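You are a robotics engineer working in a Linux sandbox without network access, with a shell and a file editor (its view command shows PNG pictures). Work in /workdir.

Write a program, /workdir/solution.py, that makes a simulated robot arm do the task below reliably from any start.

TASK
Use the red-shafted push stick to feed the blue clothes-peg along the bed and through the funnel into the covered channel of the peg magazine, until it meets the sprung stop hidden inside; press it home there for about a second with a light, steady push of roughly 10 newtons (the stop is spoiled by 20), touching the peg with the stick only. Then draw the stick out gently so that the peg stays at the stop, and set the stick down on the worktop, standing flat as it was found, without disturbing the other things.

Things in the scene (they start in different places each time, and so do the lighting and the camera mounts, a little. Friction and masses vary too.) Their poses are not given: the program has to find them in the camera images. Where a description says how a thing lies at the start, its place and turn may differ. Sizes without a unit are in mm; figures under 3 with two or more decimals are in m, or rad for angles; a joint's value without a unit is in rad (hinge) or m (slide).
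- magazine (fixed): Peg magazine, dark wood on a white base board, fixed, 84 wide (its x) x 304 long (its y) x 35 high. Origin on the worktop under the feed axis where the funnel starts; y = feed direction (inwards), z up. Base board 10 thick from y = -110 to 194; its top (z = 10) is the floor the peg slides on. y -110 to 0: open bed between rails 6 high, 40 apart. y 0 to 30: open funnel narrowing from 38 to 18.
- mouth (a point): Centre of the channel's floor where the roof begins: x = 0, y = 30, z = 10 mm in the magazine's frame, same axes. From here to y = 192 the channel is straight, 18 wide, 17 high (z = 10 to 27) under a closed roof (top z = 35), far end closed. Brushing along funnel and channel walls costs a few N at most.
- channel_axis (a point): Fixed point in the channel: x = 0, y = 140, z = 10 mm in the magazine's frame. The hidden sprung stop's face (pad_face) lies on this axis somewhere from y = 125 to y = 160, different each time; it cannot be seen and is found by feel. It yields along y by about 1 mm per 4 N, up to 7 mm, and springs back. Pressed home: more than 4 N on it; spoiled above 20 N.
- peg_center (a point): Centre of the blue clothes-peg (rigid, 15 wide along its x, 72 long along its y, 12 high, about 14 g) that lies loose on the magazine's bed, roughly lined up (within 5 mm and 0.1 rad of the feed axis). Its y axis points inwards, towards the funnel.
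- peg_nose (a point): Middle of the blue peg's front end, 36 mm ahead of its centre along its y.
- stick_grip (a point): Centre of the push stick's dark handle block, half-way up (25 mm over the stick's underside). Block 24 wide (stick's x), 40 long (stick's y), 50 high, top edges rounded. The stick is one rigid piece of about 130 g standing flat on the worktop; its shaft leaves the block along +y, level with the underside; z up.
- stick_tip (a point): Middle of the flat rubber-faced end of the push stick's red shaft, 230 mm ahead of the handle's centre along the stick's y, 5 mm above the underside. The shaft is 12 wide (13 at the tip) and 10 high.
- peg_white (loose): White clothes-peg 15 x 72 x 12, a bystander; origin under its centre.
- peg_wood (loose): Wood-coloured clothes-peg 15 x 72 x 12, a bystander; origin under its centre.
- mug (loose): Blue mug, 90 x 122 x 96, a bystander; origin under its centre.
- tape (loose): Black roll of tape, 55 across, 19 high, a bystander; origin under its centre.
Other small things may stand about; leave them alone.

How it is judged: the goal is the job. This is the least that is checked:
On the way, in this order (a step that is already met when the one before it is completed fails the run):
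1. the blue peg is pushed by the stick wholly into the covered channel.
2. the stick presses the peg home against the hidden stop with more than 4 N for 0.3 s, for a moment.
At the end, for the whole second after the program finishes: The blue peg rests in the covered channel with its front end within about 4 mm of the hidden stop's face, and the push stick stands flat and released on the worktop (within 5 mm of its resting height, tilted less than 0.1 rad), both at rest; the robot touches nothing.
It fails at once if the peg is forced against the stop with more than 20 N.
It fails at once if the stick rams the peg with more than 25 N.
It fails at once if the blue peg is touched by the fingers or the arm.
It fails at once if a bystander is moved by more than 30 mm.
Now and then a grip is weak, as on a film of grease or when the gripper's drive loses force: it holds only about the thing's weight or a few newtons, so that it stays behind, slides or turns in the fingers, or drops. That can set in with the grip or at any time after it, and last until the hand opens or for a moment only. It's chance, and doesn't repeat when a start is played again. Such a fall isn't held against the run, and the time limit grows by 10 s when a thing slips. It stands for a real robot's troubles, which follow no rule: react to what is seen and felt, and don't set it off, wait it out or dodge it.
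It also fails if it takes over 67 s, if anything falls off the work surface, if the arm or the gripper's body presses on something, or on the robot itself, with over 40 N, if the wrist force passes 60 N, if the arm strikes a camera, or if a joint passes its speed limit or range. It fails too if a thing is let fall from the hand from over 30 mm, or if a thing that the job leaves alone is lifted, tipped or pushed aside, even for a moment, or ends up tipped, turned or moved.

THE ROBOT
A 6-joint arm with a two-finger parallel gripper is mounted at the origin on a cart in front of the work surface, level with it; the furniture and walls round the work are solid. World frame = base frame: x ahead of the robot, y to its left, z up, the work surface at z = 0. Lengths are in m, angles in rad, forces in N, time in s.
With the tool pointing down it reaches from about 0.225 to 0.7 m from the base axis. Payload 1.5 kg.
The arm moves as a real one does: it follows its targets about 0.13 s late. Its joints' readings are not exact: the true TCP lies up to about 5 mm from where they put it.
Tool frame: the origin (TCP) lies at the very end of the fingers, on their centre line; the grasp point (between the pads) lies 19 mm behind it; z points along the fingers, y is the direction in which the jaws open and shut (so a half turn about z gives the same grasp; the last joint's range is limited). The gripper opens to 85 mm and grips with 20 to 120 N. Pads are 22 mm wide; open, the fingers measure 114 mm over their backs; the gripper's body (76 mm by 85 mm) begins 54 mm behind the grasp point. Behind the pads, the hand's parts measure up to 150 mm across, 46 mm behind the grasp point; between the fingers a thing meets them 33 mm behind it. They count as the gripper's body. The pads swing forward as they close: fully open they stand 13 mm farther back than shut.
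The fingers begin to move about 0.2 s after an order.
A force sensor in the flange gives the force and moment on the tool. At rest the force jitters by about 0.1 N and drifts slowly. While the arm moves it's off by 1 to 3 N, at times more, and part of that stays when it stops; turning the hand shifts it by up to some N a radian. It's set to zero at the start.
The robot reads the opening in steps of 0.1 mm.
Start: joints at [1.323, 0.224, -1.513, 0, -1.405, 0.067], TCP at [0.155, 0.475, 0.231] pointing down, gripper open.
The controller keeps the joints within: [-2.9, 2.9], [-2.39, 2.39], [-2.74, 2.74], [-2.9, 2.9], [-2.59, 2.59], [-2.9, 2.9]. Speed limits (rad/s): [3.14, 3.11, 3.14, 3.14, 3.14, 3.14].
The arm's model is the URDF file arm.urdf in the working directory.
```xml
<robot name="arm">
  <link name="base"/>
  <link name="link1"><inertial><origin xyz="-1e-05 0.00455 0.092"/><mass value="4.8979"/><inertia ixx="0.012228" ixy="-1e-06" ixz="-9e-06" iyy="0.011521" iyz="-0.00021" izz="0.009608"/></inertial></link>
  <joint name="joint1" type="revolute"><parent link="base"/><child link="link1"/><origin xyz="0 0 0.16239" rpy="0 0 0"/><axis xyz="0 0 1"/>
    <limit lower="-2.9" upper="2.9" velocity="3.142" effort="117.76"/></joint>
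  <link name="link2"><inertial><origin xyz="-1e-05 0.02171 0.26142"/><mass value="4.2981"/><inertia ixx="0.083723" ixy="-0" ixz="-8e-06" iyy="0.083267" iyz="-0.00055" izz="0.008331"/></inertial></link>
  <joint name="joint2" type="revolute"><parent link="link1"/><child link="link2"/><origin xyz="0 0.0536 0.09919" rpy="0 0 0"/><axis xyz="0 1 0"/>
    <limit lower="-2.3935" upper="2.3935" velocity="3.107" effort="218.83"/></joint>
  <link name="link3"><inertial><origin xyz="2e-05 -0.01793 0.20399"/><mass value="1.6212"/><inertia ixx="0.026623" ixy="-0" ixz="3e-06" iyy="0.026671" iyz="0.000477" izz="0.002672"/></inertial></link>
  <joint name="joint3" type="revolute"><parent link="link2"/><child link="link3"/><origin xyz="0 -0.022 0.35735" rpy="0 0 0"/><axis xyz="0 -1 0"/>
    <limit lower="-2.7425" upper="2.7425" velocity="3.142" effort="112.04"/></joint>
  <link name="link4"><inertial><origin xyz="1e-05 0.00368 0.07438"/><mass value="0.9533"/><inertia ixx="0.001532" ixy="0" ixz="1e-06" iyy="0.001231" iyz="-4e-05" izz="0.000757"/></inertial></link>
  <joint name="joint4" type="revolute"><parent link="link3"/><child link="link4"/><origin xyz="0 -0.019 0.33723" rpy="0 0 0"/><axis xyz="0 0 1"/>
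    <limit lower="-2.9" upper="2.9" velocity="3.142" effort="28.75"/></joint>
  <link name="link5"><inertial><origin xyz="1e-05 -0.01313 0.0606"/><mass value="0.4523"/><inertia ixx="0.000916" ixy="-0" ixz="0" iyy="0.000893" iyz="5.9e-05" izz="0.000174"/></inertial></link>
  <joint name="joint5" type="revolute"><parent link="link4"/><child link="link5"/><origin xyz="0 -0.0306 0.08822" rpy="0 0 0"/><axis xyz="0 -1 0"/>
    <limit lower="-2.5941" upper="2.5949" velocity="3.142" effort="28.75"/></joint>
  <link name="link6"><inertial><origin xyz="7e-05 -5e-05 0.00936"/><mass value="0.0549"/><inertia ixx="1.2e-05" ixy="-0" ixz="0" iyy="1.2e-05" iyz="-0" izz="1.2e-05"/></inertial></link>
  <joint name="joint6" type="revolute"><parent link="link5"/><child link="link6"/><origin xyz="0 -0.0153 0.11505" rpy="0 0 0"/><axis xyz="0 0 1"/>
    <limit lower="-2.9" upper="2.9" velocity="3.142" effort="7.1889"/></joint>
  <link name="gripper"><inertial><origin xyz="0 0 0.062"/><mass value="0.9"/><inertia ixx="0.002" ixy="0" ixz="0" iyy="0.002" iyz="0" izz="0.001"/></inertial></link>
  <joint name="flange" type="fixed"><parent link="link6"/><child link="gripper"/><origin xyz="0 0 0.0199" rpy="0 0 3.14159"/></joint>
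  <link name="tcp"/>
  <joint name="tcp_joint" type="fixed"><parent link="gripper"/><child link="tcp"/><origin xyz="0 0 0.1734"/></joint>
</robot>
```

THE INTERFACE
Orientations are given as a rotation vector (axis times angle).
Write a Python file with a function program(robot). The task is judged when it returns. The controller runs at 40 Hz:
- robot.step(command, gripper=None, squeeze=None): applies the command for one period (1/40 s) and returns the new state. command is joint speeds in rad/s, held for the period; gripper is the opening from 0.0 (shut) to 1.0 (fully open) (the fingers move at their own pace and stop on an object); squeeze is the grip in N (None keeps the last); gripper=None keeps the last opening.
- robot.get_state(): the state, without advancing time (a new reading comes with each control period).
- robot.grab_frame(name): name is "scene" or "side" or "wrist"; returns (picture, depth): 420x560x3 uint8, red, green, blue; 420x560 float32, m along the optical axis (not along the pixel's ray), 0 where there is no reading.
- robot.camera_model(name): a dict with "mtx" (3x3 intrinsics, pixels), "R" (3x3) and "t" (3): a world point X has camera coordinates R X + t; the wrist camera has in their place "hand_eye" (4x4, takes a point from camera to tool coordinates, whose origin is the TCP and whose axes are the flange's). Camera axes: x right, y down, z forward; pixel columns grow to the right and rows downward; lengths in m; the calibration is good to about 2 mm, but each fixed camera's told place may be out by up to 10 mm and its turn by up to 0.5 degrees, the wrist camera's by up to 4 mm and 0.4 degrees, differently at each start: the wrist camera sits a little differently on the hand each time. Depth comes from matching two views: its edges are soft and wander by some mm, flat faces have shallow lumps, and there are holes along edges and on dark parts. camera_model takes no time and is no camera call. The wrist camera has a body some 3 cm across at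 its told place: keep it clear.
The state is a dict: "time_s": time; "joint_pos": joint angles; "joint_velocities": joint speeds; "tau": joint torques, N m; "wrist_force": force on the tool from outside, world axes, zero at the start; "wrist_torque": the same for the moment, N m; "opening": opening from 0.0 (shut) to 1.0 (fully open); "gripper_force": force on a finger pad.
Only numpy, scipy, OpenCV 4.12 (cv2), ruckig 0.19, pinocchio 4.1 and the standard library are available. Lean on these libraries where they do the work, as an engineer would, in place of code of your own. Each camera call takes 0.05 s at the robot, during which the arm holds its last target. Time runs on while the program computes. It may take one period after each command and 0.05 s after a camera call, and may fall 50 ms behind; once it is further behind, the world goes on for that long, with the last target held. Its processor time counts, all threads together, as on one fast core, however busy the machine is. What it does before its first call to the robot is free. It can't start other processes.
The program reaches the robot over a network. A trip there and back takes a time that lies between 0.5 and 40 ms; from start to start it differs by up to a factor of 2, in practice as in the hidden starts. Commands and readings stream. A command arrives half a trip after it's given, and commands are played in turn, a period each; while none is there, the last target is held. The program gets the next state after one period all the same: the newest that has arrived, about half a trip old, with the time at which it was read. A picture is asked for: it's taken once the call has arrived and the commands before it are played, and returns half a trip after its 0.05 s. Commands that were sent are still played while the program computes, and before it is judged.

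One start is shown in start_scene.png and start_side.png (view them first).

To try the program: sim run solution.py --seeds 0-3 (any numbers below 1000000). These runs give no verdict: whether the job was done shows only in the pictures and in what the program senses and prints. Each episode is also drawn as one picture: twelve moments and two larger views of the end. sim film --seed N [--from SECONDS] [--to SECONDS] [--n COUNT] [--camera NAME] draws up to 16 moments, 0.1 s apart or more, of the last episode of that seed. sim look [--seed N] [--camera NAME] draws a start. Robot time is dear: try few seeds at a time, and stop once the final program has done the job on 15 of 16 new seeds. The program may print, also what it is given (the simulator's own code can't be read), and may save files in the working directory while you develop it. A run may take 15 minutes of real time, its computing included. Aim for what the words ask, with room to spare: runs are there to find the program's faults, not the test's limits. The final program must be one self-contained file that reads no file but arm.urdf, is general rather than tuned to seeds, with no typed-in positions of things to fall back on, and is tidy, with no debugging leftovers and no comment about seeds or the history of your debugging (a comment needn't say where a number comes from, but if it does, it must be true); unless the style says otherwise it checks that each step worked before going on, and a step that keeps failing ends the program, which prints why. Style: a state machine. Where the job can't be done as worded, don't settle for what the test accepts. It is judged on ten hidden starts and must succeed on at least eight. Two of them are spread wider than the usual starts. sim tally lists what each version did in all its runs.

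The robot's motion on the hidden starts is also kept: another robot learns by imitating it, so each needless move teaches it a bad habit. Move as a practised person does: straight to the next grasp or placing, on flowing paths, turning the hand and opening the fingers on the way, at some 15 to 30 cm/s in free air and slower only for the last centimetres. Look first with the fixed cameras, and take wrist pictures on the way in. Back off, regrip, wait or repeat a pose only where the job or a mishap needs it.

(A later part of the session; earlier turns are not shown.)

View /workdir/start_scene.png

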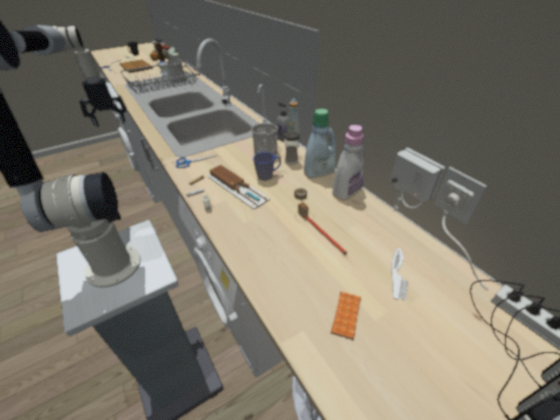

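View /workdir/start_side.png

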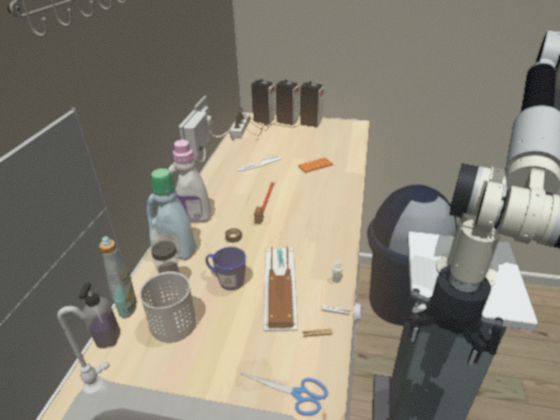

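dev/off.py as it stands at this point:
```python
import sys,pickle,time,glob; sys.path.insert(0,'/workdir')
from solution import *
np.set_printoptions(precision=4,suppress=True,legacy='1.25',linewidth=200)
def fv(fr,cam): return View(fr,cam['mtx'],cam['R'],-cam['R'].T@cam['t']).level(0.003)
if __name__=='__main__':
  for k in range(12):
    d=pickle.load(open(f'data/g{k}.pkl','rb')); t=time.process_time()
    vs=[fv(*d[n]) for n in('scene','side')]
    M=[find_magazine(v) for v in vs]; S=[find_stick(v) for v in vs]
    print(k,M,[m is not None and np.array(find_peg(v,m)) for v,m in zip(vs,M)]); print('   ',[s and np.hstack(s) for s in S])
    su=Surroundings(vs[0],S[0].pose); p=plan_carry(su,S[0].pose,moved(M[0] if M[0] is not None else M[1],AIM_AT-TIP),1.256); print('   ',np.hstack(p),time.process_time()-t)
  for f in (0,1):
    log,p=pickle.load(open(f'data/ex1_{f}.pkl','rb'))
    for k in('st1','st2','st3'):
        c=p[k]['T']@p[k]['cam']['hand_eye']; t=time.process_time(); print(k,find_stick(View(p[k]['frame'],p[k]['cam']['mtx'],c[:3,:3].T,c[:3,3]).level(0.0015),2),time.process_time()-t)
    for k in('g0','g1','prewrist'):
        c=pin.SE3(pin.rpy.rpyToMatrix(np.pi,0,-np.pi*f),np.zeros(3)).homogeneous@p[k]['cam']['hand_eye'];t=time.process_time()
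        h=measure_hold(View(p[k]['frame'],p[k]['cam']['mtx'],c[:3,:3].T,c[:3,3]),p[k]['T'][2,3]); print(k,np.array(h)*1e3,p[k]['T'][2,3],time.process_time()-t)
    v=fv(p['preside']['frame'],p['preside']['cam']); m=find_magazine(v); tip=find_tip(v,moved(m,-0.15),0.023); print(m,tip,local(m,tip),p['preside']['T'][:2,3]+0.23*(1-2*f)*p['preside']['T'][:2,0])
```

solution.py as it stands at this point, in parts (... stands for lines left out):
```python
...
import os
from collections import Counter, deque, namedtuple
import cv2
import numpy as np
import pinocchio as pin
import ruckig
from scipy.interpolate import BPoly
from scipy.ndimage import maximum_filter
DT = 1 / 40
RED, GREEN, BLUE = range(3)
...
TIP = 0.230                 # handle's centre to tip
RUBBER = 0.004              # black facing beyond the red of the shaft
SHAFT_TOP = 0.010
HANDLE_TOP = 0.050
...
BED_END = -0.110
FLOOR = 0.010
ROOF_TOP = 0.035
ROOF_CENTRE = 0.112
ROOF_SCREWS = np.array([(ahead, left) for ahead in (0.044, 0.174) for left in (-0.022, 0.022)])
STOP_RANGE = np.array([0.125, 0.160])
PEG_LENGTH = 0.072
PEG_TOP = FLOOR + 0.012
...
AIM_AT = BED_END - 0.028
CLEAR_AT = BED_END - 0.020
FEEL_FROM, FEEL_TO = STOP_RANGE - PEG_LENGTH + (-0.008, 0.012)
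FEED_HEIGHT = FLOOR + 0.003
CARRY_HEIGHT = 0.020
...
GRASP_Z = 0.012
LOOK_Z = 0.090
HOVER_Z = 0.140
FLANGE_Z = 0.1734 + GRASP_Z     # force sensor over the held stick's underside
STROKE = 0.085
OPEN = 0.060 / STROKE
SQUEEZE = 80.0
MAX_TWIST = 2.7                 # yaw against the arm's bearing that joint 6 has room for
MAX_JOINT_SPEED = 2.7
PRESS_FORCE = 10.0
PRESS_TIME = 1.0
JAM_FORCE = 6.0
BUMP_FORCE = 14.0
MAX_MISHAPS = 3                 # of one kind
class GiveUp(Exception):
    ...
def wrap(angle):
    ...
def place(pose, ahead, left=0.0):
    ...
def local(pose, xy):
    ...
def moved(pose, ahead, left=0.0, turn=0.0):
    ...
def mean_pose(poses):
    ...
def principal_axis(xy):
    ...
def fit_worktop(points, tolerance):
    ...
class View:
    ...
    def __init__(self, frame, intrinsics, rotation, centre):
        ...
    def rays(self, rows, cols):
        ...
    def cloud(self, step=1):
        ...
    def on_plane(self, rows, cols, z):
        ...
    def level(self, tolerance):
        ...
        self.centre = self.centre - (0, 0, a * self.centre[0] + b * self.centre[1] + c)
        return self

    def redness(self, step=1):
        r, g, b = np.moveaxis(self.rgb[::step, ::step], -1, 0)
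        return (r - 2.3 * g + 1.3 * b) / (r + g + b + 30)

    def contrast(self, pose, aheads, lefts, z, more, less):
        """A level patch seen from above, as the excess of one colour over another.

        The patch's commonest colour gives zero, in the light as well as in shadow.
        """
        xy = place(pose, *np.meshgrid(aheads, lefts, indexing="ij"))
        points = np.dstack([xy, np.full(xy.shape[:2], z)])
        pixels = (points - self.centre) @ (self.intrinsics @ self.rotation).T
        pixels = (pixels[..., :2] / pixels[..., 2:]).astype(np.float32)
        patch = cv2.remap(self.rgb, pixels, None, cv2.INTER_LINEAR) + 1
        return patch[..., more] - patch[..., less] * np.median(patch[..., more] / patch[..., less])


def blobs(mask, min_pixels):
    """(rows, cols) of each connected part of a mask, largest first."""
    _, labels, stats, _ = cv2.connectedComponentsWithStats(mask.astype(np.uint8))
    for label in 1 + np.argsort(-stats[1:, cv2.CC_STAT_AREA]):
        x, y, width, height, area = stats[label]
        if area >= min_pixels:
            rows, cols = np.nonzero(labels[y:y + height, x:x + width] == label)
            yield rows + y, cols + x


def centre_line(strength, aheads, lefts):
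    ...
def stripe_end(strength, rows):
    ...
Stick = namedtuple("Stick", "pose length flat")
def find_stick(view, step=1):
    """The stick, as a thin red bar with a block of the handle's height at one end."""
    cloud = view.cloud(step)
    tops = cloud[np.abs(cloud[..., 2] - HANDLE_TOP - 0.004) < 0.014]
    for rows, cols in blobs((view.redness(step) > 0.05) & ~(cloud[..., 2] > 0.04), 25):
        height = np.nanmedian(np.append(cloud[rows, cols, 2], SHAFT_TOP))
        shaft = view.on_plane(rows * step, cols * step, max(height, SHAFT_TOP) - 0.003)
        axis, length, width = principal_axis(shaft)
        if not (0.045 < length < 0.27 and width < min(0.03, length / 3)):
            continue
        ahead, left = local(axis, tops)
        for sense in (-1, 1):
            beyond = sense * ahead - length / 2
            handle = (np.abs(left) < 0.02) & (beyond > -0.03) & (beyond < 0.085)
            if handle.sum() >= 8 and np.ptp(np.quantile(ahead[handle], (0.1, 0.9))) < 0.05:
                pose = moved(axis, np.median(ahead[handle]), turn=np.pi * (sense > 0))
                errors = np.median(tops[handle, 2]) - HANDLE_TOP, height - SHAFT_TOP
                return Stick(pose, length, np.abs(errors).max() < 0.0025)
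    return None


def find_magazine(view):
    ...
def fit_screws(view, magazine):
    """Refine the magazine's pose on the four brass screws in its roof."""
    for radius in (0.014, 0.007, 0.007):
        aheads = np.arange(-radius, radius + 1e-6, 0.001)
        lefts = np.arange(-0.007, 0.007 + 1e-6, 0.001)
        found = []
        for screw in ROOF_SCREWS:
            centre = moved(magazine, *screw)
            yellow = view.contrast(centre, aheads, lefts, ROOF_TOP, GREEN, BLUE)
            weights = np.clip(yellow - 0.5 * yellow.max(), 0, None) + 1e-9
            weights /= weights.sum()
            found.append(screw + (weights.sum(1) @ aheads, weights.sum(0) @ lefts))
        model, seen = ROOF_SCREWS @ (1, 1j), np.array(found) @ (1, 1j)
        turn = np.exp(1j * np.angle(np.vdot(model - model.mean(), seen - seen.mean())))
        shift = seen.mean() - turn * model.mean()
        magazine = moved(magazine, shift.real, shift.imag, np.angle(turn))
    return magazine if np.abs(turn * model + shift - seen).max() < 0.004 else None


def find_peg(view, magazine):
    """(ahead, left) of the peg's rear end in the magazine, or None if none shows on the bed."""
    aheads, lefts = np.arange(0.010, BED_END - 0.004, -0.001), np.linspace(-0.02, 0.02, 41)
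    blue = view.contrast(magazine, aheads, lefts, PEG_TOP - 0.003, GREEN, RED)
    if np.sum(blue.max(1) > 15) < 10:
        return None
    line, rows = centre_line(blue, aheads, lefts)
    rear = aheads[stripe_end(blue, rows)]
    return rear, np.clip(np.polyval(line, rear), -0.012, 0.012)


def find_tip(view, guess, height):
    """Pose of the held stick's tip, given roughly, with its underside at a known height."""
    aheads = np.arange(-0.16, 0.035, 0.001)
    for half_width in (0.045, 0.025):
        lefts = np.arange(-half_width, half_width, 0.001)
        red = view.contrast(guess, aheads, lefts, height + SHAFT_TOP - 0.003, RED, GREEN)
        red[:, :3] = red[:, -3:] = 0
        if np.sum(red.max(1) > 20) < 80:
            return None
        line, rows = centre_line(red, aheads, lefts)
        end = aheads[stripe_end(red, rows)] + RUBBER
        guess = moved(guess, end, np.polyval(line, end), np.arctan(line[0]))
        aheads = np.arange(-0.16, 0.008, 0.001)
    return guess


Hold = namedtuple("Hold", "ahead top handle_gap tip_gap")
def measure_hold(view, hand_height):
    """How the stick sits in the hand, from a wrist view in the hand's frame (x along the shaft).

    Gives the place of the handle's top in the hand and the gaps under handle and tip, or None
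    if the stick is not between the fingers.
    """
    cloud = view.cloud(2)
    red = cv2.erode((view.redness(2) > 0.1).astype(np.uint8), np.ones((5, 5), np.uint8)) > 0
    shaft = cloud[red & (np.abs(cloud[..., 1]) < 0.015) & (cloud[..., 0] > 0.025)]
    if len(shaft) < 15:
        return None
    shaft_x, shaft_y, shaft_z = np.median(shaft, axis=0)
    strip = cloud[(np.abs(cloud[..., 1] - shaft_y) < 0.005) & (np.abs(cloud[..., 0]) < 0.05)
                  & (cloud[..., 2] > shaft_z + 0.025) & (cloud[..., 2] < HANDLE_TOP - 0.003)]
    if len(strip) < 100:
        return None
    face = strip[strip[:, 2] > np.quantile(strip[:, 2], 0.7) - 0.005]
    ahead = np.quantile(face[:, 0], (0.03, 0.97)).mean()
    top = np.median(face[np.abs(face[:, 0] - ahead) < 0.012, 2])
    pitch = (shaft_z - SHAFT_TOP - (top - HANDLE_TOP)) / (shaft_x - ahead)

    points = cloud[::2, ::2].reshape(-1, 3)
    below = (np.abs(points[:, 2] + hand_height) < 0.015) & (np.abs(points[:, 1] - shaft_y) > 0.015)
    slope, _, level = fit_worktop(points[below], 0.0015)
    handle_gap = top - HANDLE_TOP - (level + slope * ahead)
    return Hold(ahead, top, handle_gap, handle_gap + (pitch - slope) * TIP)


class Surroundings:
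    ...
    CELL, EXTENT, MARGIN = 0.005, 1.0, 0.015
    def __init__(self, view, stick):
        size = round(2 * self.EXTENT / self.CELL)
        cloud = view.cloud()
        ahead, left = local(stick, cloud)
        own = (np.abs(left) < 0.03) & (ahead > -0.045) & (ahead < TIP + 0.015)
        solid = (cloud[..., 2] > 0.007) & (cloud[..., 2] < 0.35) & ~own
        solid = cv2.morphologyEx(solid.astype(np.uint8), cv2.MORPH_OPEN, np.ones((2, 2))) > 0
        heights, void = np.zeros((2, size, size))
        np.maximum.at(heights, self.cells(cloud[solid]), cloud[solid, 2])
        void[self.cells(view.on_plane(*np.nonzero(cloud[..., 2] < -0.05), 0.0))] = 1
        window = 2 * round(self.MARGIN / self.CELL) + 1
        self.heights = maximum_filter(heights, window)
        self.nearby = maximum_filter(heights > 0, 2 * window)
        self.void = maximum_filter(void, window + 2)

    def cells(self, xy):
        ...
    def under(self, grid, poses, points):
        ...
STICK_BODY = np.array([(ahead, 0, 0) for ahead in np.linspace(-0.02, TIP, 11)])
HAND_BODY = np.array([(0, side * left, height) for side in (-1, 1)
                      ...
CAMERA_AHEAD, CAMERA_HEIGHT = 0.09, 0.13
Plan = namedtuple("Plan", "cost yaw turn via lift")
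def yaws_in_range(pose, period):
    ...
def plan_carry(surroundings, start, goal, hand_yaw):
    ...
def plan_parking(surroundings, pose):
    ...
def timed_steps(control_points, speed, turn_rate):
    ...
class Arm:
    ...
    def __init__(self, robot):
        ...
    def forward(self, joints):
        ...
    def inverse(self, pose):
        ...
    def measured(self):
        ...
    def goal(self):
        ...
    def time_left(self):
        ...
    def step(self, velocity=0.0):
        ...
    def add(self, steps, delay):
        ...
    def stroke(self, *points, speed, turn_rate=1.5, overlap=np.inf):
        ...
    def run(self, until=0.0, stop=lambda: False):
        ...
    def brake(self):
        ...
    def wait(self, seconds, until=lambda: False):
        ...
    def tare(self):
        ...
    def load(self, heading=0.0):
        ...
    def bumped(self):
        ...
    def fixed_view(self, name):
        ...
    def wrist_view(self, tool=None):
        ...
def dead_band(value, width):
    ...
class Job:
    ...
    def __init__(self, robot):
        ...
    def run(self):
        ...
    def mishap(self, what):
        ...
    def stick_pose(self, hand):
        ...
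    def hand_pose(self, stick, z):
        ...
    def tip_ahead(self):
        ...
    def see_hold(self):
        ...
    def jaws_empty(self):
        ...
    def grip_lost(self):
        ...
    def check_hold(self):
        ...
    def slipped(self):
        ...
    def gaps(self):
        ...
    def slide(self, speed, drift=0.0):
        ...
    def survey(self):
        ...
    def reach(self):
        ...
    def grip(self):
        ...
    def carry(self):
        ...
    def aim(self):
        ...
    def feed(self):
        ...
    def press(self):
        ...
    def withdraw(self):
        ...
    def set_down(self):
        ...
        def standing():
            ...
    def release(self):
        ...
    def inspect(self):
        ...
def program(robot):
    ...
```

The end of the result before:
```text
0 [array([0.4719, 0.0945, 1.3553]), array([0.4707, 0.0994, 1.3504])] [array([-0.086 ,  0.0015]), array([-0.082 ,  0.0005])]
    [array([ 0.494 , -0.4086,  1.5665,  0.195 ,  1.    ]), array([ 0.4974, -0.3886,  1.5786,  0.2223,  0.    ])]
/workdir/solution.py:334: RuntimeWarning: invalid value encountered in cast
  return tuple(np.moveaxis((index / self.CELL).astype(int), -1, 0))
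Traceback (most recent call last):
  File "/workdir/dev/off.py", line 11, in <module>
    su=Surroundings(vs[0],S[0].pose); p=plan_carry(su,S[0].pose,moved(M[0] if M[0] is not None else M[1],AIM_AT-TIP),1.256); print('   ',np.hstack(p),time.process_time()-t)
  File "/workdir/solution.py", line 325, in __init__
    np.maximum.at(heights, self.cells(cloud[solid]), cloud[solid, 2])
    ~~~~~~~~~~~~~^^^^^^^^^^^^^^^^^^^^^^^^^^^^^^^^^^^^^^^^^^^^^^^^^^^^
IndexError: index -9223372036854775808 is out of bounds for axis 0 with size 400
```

```bash
cd /workdir; sed -i 's/solid = cv2.morphologyEx(solid/solid \&= cv2.morphologyEx(solid/' solution.py; OMP_NUM_THREADS=1 python dev/off.py
```

```text
0 [array([0.4719, 0.0945, 1.3553]), array([0.4707, 0.0994, 1.3504])] [array([-0.086 ,  0.0015]), array([-0.082 ,  0.0005])]
    [array([ 0.494 , -0.4086,  1.5665,  0.195 ,  1.    ]), array([ 0.4974, -0.3886,  1.5786,  0.2223,  0.    ])]
    [ 2.9261  1.5665 -0.2112  0.4936 -0.4368  0.02  ] 0.08672058399999999
1 [None, array([0.5604, 0.0737, 1.3992])] [False, array([-0.085,  0.005])]
    [array([ 0.4795, -0.241 ,  0.1778,  0.2081,  0.    ]), array([ 0.4958, -0.2379,  0.1858,  0.2107,  0.    ])]
    [ 3.1787  0.1778  1.2214  0.4885 -0.3149  0.02  ] 0.072350038
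2 [None, array([0.499 , 0.0191, 1.5945])] [False, array([-0.092, -0.004])]
    [array([ 0.6307, -0.2593,  2.7568,  0.2115,  0.    ]), array([ 0.6289, -0.2578,  2.74  ,  0.2275,  0.    ])]
    [ 3.6281 -0.3848 -1.1622  0.5192 -0.404   0.02  ] 0.07371749999999999
3 [None, array([0.4809, 0.0284, 1.7612])] [False, array([-0.095 , -0.0018])]
    [array([ 0.6308, -0.1493,  4.4076,  0.2235,  0.    ]), array([ 0.6322, -0.1316,  4.4075,  0.2049,  0.    ])]
    [ 4.1722  1.266  -2.6464  0.5407 -0.3411  0.02  ] 0.06583487500000007
4 [array([0.521 , 0.0387, 1.3802]), array([0.5353, 0.0256, 1.3917])] [array([-0.09  , -0.0052]), array([-0.088 , -0.0021])]
    [array([ 0.5633, -0.3012,  4.287 ,  0.2123,  0.    ]), array([ 0.5815, -0.296 ,  4.2865,  0.1949,  0.    ])]
    [ 4.129   1.1454 -2.9068  0.4073 -0.3119  0.02  ] 0.066390599
5 [array([0.4803, 0.1106, 1.4877]), array([0.4794, 0.1041, 1.4767])] [array([-0.081 ,  0.0042]), array([-0.081 ,  0.0046])]
    [array([ 0.5923, -0.3732,  2.5373,  0.2105,  0.    ]), array([ 0.5843, -0.3764,  2.532 ,  0.2174,  0.    ])]
    [ 3.5357 -0.6043 -1.0496  0.521  -0.3647  0.02  ] 0.06743650600000006
6 [None, array([0.5113, 0.156 , 1.5114])] [False, array([-0.093 , -0.0028])]
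    [array([ 0.5723, -0.3219, -2.7637,  0.2078,  1.    ]), array([ 0.5743, -0.3119, -2.7726,  0.2052,  0.    ])]
    [ 3.7199  0.3779 -2.0081  0.5809 -0.3666  0.02  ] 0.06866468800000003
7 [array([0.5592, 0.0355, 1.4439]), array([0.5632, 0.0397, 1.4556])] [array([-0.091 , -0.0019]), array([-0.089 , -0.0007])]
    [array([ 0.4767, -0.1622,  5.5453,  0.212 ,  0.    ]), array([ 0.4774, -0.155 ,  5.5539,  0.2034,  0.    ])]
    [ 4.1978 -0.7379  2.1818  0.4947 -0.3459  0.02  ] 0.07058323700000002
8 [array([0.5942, 0.05  , 1.6989]), array([0.5895, 0.0391, 1.7007])] [array([-0.091 ,  0.0055]), array([-0.088,  0.005])]
    [array([ 0.5123, -0.1916,  5.0925,  0.2109,  0.    ]), array([ 0.5026, -0.1902,  5.0888,  0.169 ,  0.    ])]
    [ 4.7333  1.9509 -3.3936  0.4768 -0.2033  0.02  ] 0.06981048699999992
9 [None, array([0.4668, 0.0566, 1.6982])] [False, array([-0.088 ,  0.0048])]
    [array([ 0.5197, -0.1648,  5.0368,  0.2335,  0.    ]), array([ 0.5303, -0.1536,  5.0515,  0.1561,  0.    ])]
    [ 4.5391  1.8952 -3.3387  0.5166 -0.2866  0.02  ] 0.06333428399999996
10 [None, array([0.5742, 0.1662, 1.4153])] [False, array([-0.081 ,  0.0006])]
    [array([ 0.5846, -0.1235,  3.9438,  0.2109,  0.    ]), array([ 0.5965, -0.1047,  3.9486,  0.1872,  0.    ])]
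    [ 3.9649  0.8022 -2.5285  0.5009 -0.2604  0.02  ] 0.05732666399999986
11 [None, array([ 0.4683, -0.0043,  1.3714])] [False, array([-0.089 , -0.0035])]
    [array([ 0.5049, -0.4551,  1.5846,  0.2039,  1.    ]), array([ 0.5264, -0.4408,  1.5935,  0.2139,  0.    ])]
    [ 2.8381  1.5846 -0.2133  0.5002 -0.4601  0.02  ] 0.07078757500000021
st1 Stick(pose=array([ 0.4965, -0.3936,  1.5708]), length=0.10703811539014758, flat=True) 0.010825364000000004
st2 Stick(pose=array([ 0.497 , -0.3919,  1.5793]), length=0.09781723669341053, flat=True) 0.005529400999999989
st3 Stick(pose=array([ 0.497 , -0.3904,  1.573 ]), length=0.09398218286104161, flat=True) 0.005351171999999904
g0 [ 3.1474 40.5684 -0.0409  0.1532] 0.012956050234678745 0.005463392000000011
g1 [ 3.1864 40.5304 21.9335 22.1947] 0.03501136008849606 0.004477511999999795
prewrist [ 3.0787 40.6114 23.2653 23.1748] 0.03534433475694568 0.00416249099999999
[0.4739 0.0997 1.364 ] [ 0.4374 -0.049   1.3649] (-0.15300001906510977, 0.0051527959211817055) [ 0.4381 -0.0494]
st1 Stick(pose=array([ 0.6416, -0.2674,  2.7517]), length=0.14935873244200068, flat=True) 0.006103271999999826
st2 Stick(pose=array([ 0.6424, -0.2679,  2.7517]), length=0.10079327311980654, flat=True) 0.004896154999999958
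st3 None 0.005293341999999868
g0 [-13.9396  41.3815  -0.2288  -0.1005] 0.01300051426042187 0.004040650999999951
g1 [-13.9624  41.3844  21.678   22.0473] 0.03499589228375122 0.004177212000000097
prewrist [-13.8875  41.4331  22.8128  22.2453] 0.035614131316086345 0.004047450999999924
[0.5004 0.0184 1.6038] [ 0.498  -0.1378  1.6174] (-0.15600007139727481, 0.007564404286167387) [ 0.5028 -0.1293]
```

```bash
cd /workdir; python - <<'E'
s=open('solution.py').read()
def rep(a,b):
    global s
    assert s.count(a)==1,a
    s=s.replace(a,b)
rep(s[s.index("    def contrast(self"):s.index("def blobs(")],'''    def patch(self, pose, aheads, lefts, z):
        """The colours of a level patch, with a row for each distance ahead of the pose."""
        xy = place(pose, *np.meshgrid(aheads, lefts, indexing="ij"))
        points = np.dstack([xy, np.full(xy.shape[:2], z)])
        pixels = (points - self.centre) @ (self.intrinsics @ self.rotation).T
        pixels = (pixels[..., :2] / pixels[..., 2:]).astype(np.float32)
        return cv2.remap(self.rgb, pixels, None, cv2.INTER_LINEAR) + 1


def excess(patch, more, less):
    """One colour's excess over another; zero for the patch's ground, lit or in shadow."""
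    return patch[..., more] - patch[..., less] * np.median(patch[..., more] / patch[..., less])


def handle_top(ahead, z):
    """Centre and height of the handle's top face, from points on the handle's upper part."""
    face = z > np.quantile(z, 0.7) - 0.005
    centre = np.quantile(ahead[face], (0.03, 0.97)).mean()
    return centre, np.median(z[np.argsort(np.abs(ahead - centre))[:len(z) // 3]])


''')
rep('''                pose = moved(axis, np.median(ahead[handle]), turn=np.pi * (sense > 0))
                errors = np.median(tops[handle, 2]) - HANDLE_TOP, height - SHAFT_TOP
                return Stick(pose, length, np.abs(errors).max() < 0.0025)
''','''                centre, top = handle_top(ahead[handle], tops[handle, 2])
                flat = max(abs(top - HANDLE_TOP), abs(height - SHAFT_TOP)) < 0.0025
                return Stick(moved(axis, centre, turn=np.pi * (sense > 0)), length, flat)
''')
rep('''    face = strip[strip[:, 2] > np.quantile(strip[:, 2], 0.7) - 0.005]
    ahead = np.quantile(face[:, 0], (0.03, 0.97)).mean()
    top = np.median(face[np.abs(face[:, 0] - ahead) < 0.012, 2])
''','''    ahead, top = handle_top(strip[:, 0], strip[:, 2])
''')
rep('''    for radius in (0.014, 0.007, 0.007):
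        aheads = np.arange(-radius, radius + 1e-6, 0.001)
        lefts = np.arange(-0.007, 0.007 + 1e-6, 0.001)
        found = []
        for screw in ROOF_SCREWS:
            centre = moved(magazine, *screw)
            yellow = view.contrast(centre, aheads, lefts, ROOF_TOP, GREEN, BLUE)
''','''    wood = view.patch(magazine, np.linspace(0.07, 0.15, 20), np.linspace(-0.015, 0.015, 9), ROOF_TOP)
    brass = np.cross((1, 1, 1), np.median(wood, axis=(0, 1)))   # blind to the roof and to greys
    lefts = np.linspace(-0.008, 0.008, 17)
    for reach in (0.016, 0.009, 0.009):
        aheads = np.linspace(-reach, reach, 25)
        found = []
        for screw in ROOF_SCREWS:
            yellow = view.patch(moved(magazine, *screw), aheads, lefts, ROOF_TOP) @ brass
''')
rep("view.contrast(magazine, aheads, lefts, PEG_TOP - 0.003, GREEN, RED)","excess(view.patch(magazine, aheads, lefts, PEG_TOP - 0.003), GREEN, RED)")
rep("view.contrast(guess, aheads, lefts, height + SHAFT_TOP - 0.003, RED, GREEN)","excess(view.patch(guess, aheads, lefts, height + SHAFT_TOP - 0.003), RED, GREEN)")
open('solution.py','w').write(s)
E
cat > dev/off2.py <<'E'
from off import *
def rails(v,m):
    ah=np.linspace(-.09,-.012,40); out=[]
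    for s in(-1,1):
        lf=s*0.0225+np.linspace(-.007,.007,29); p=v.patch(m,ah,lf,0.014)[...,2]; p=p.max(1,keepdims=True)-p
        out.append(centre_line(p,ah,lf)[0])
    l=np.mean(out,0); return np.polyval(l,-0.05)*1e3,l[0]*1e3
ims=[]
for k in range(12):
    d=pickle.load(open(f'data/g{k}.pkl','rb'))
    vs=[fv(*d[n]) for n in('scene','side')]; M=[find_magazine(v) for v in vs]
    print(k,M,[m is not None and np.round(rails(v,m),1) for v,m in zip(vs,M)],[m is not None and np.round(np.array(find_peg(v,m))*1e3,1) for v,m in zip(vs,M)])
    im=vs[1].patch(M[1],np.arange(.21,-.13,-.0004),np.arange(.03,-.03,-.0004),0.035).clip(0,255).astype('u1')[...,::-1].copy()
    for a,l in ROOF_SCREWS: cv2.drawMarker(im,(round((.03-l)/.0004),round((.21-a)/.0004)),(255,0,0),0,30)
    ims.append(im)
cv2.imwrite('m0.png',np.hstack(ims))
E
OMP_NUM_THREADS=1 python dev/off.py | tail -14;  python dev/off2.py
```

View /workdir/m0.png

```text
st1 Stick(pose=array([ 0.4965, -0.3953,  1.5708]), length=0.10703811539014758, flat=True) 0.014692696000000005
st2 Stick(pose=array([ 0.497 , -0.3948,  1.5793]), length=0.09781723669341053, flat=True) 0.005776431999999998
st3 Stick(pose=array([ 0.497 , -0.3947,  1.573 ]), length=0.09398218286104161, flat=True) 0.00504124199999989
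g0 [ 3.1474 40.6203  0.0109  0.0215] 0.012956050234678745 0.004724340999999965
g1 [ 3.1864 40.5506 21.9537 22.1434] 0.03501136008849606 0.004505841999999927
prewrist [ 3.0787 40.6552 23.309  23.0651] 0.03534433475694568 0.0042641920000001665
[0.4736 0.0996 1.36  ] [ 0.4374 -0.0491  1.3647] (-0.1530002132256259, 0.004258242519620856) [ 0.4381 -0.0494]
st1 Stick(pose=array([ 0.6392, -0.2664,  2.7517]), length=0.14935873244200068, flat=True) 0.00605027200000019
st2 Stick(pose=array([ 0.6397, -0.2668,  2.7517]), length=0.10079327311980654, flat=True) 0.005191852000000052
st3 None 0.005540483999999957
g0 [-13.9396  41.3897  -0.2206  -0.123 ] 0.01300051426042187 0.004327412000000086
g1 [-13.9624  41.4033  21.6969  21.995 ] 0.03499589228375122 0.004483040999999854
prewrist [-13.8875  41.4382  22.8178  22.2312] 0.035614131316086345 0.004192092000000036
[0.5007 0.0183 1.6028] [ 0.498  -0.1378  1.6174] (-0.15600017038620956, 0.007654151784254543) [ 0.5028 -0.1293]
0 [None, array([0.4725, 0.0994, 1.3595])] [False, array([ 0.7, -7.8])] [False, array([-82.,   3.])]
1 [array([0.5512, 0.0767, 1.3933]), array([0.561 , 0.0732, 1.3999])] [array([ 2.4, -0.1]), array([  2.1, -13.8])] [array([-94. ,   6.8]), array([-85. ,   5.8])]
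2 [array([0.5023, 0.0211, 1.6305]), array([0.5002, 0.0189, 1.6028])] [array([  4.1, -15.3]), array([ -0.2, -12. ])] [array([-99.,   5.]), array([-92. ,  -2.1])]
3 [array([0.4864, 0.0349, 1.7763]), array([0.4814, 0.028 , 1.7648])] [array([ 3.4, -5. ]), array([0., 3.])] [array([-101. ,    4.1]), array([-95. ,  -1.1])]
4 [None, array([0.5377, 0.0251, 1.4016])] [False, array([  4., -13.])] [False, array([-88. ,   1.1])]
5 [array([0.4829, 0.115 , 1.4834]), array([0.4796, 0.1037, 1.479 ])] [array([0.9, 2.2]), array([  0. , -10.1])] [array([-86. ,   6.1]), array([-81.,   5.])]
6 [None, array([0.5116, 0.1557, 1.5129])] [False, array([ 0.9, -8.5])] [False, array([-93. ,  -2.4])]
7 [None, array([0.5632, 0.0393, 1.4537])] [False, array([  0.5, -16.9])] [False, array([-88. ,  -0.8])]
8 [None, array([0.5894, 0.0389, 1.6983])] [False, array([  0.5, -12. ])] [False, array([-88. ,   4.7])]
9 [array([0.4563, 0.0587, 1.6917]), array([0.4668, 0.0567, 1.6981])] [array([ 2.2, 22.1]), array([-0.1, -4. ])] [array([-95. ,  10.2]), array([-88. ,   4.8])]
10 [None, array([0.5748, 0.1662, 1.4161])] [False, array([ 0.8, -3.8])] [False, array([-81. ,   1.3])]
11 [array([ 0.4485, -0.0009,  1.3651]), array([ 0.4684, -0.0044,  1.3714])] [array([ 1.1, 17.8]), array([  2. , -15.5])] [array([-93. ,  -2.8]), array([-89. ,  -3.4])]
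```

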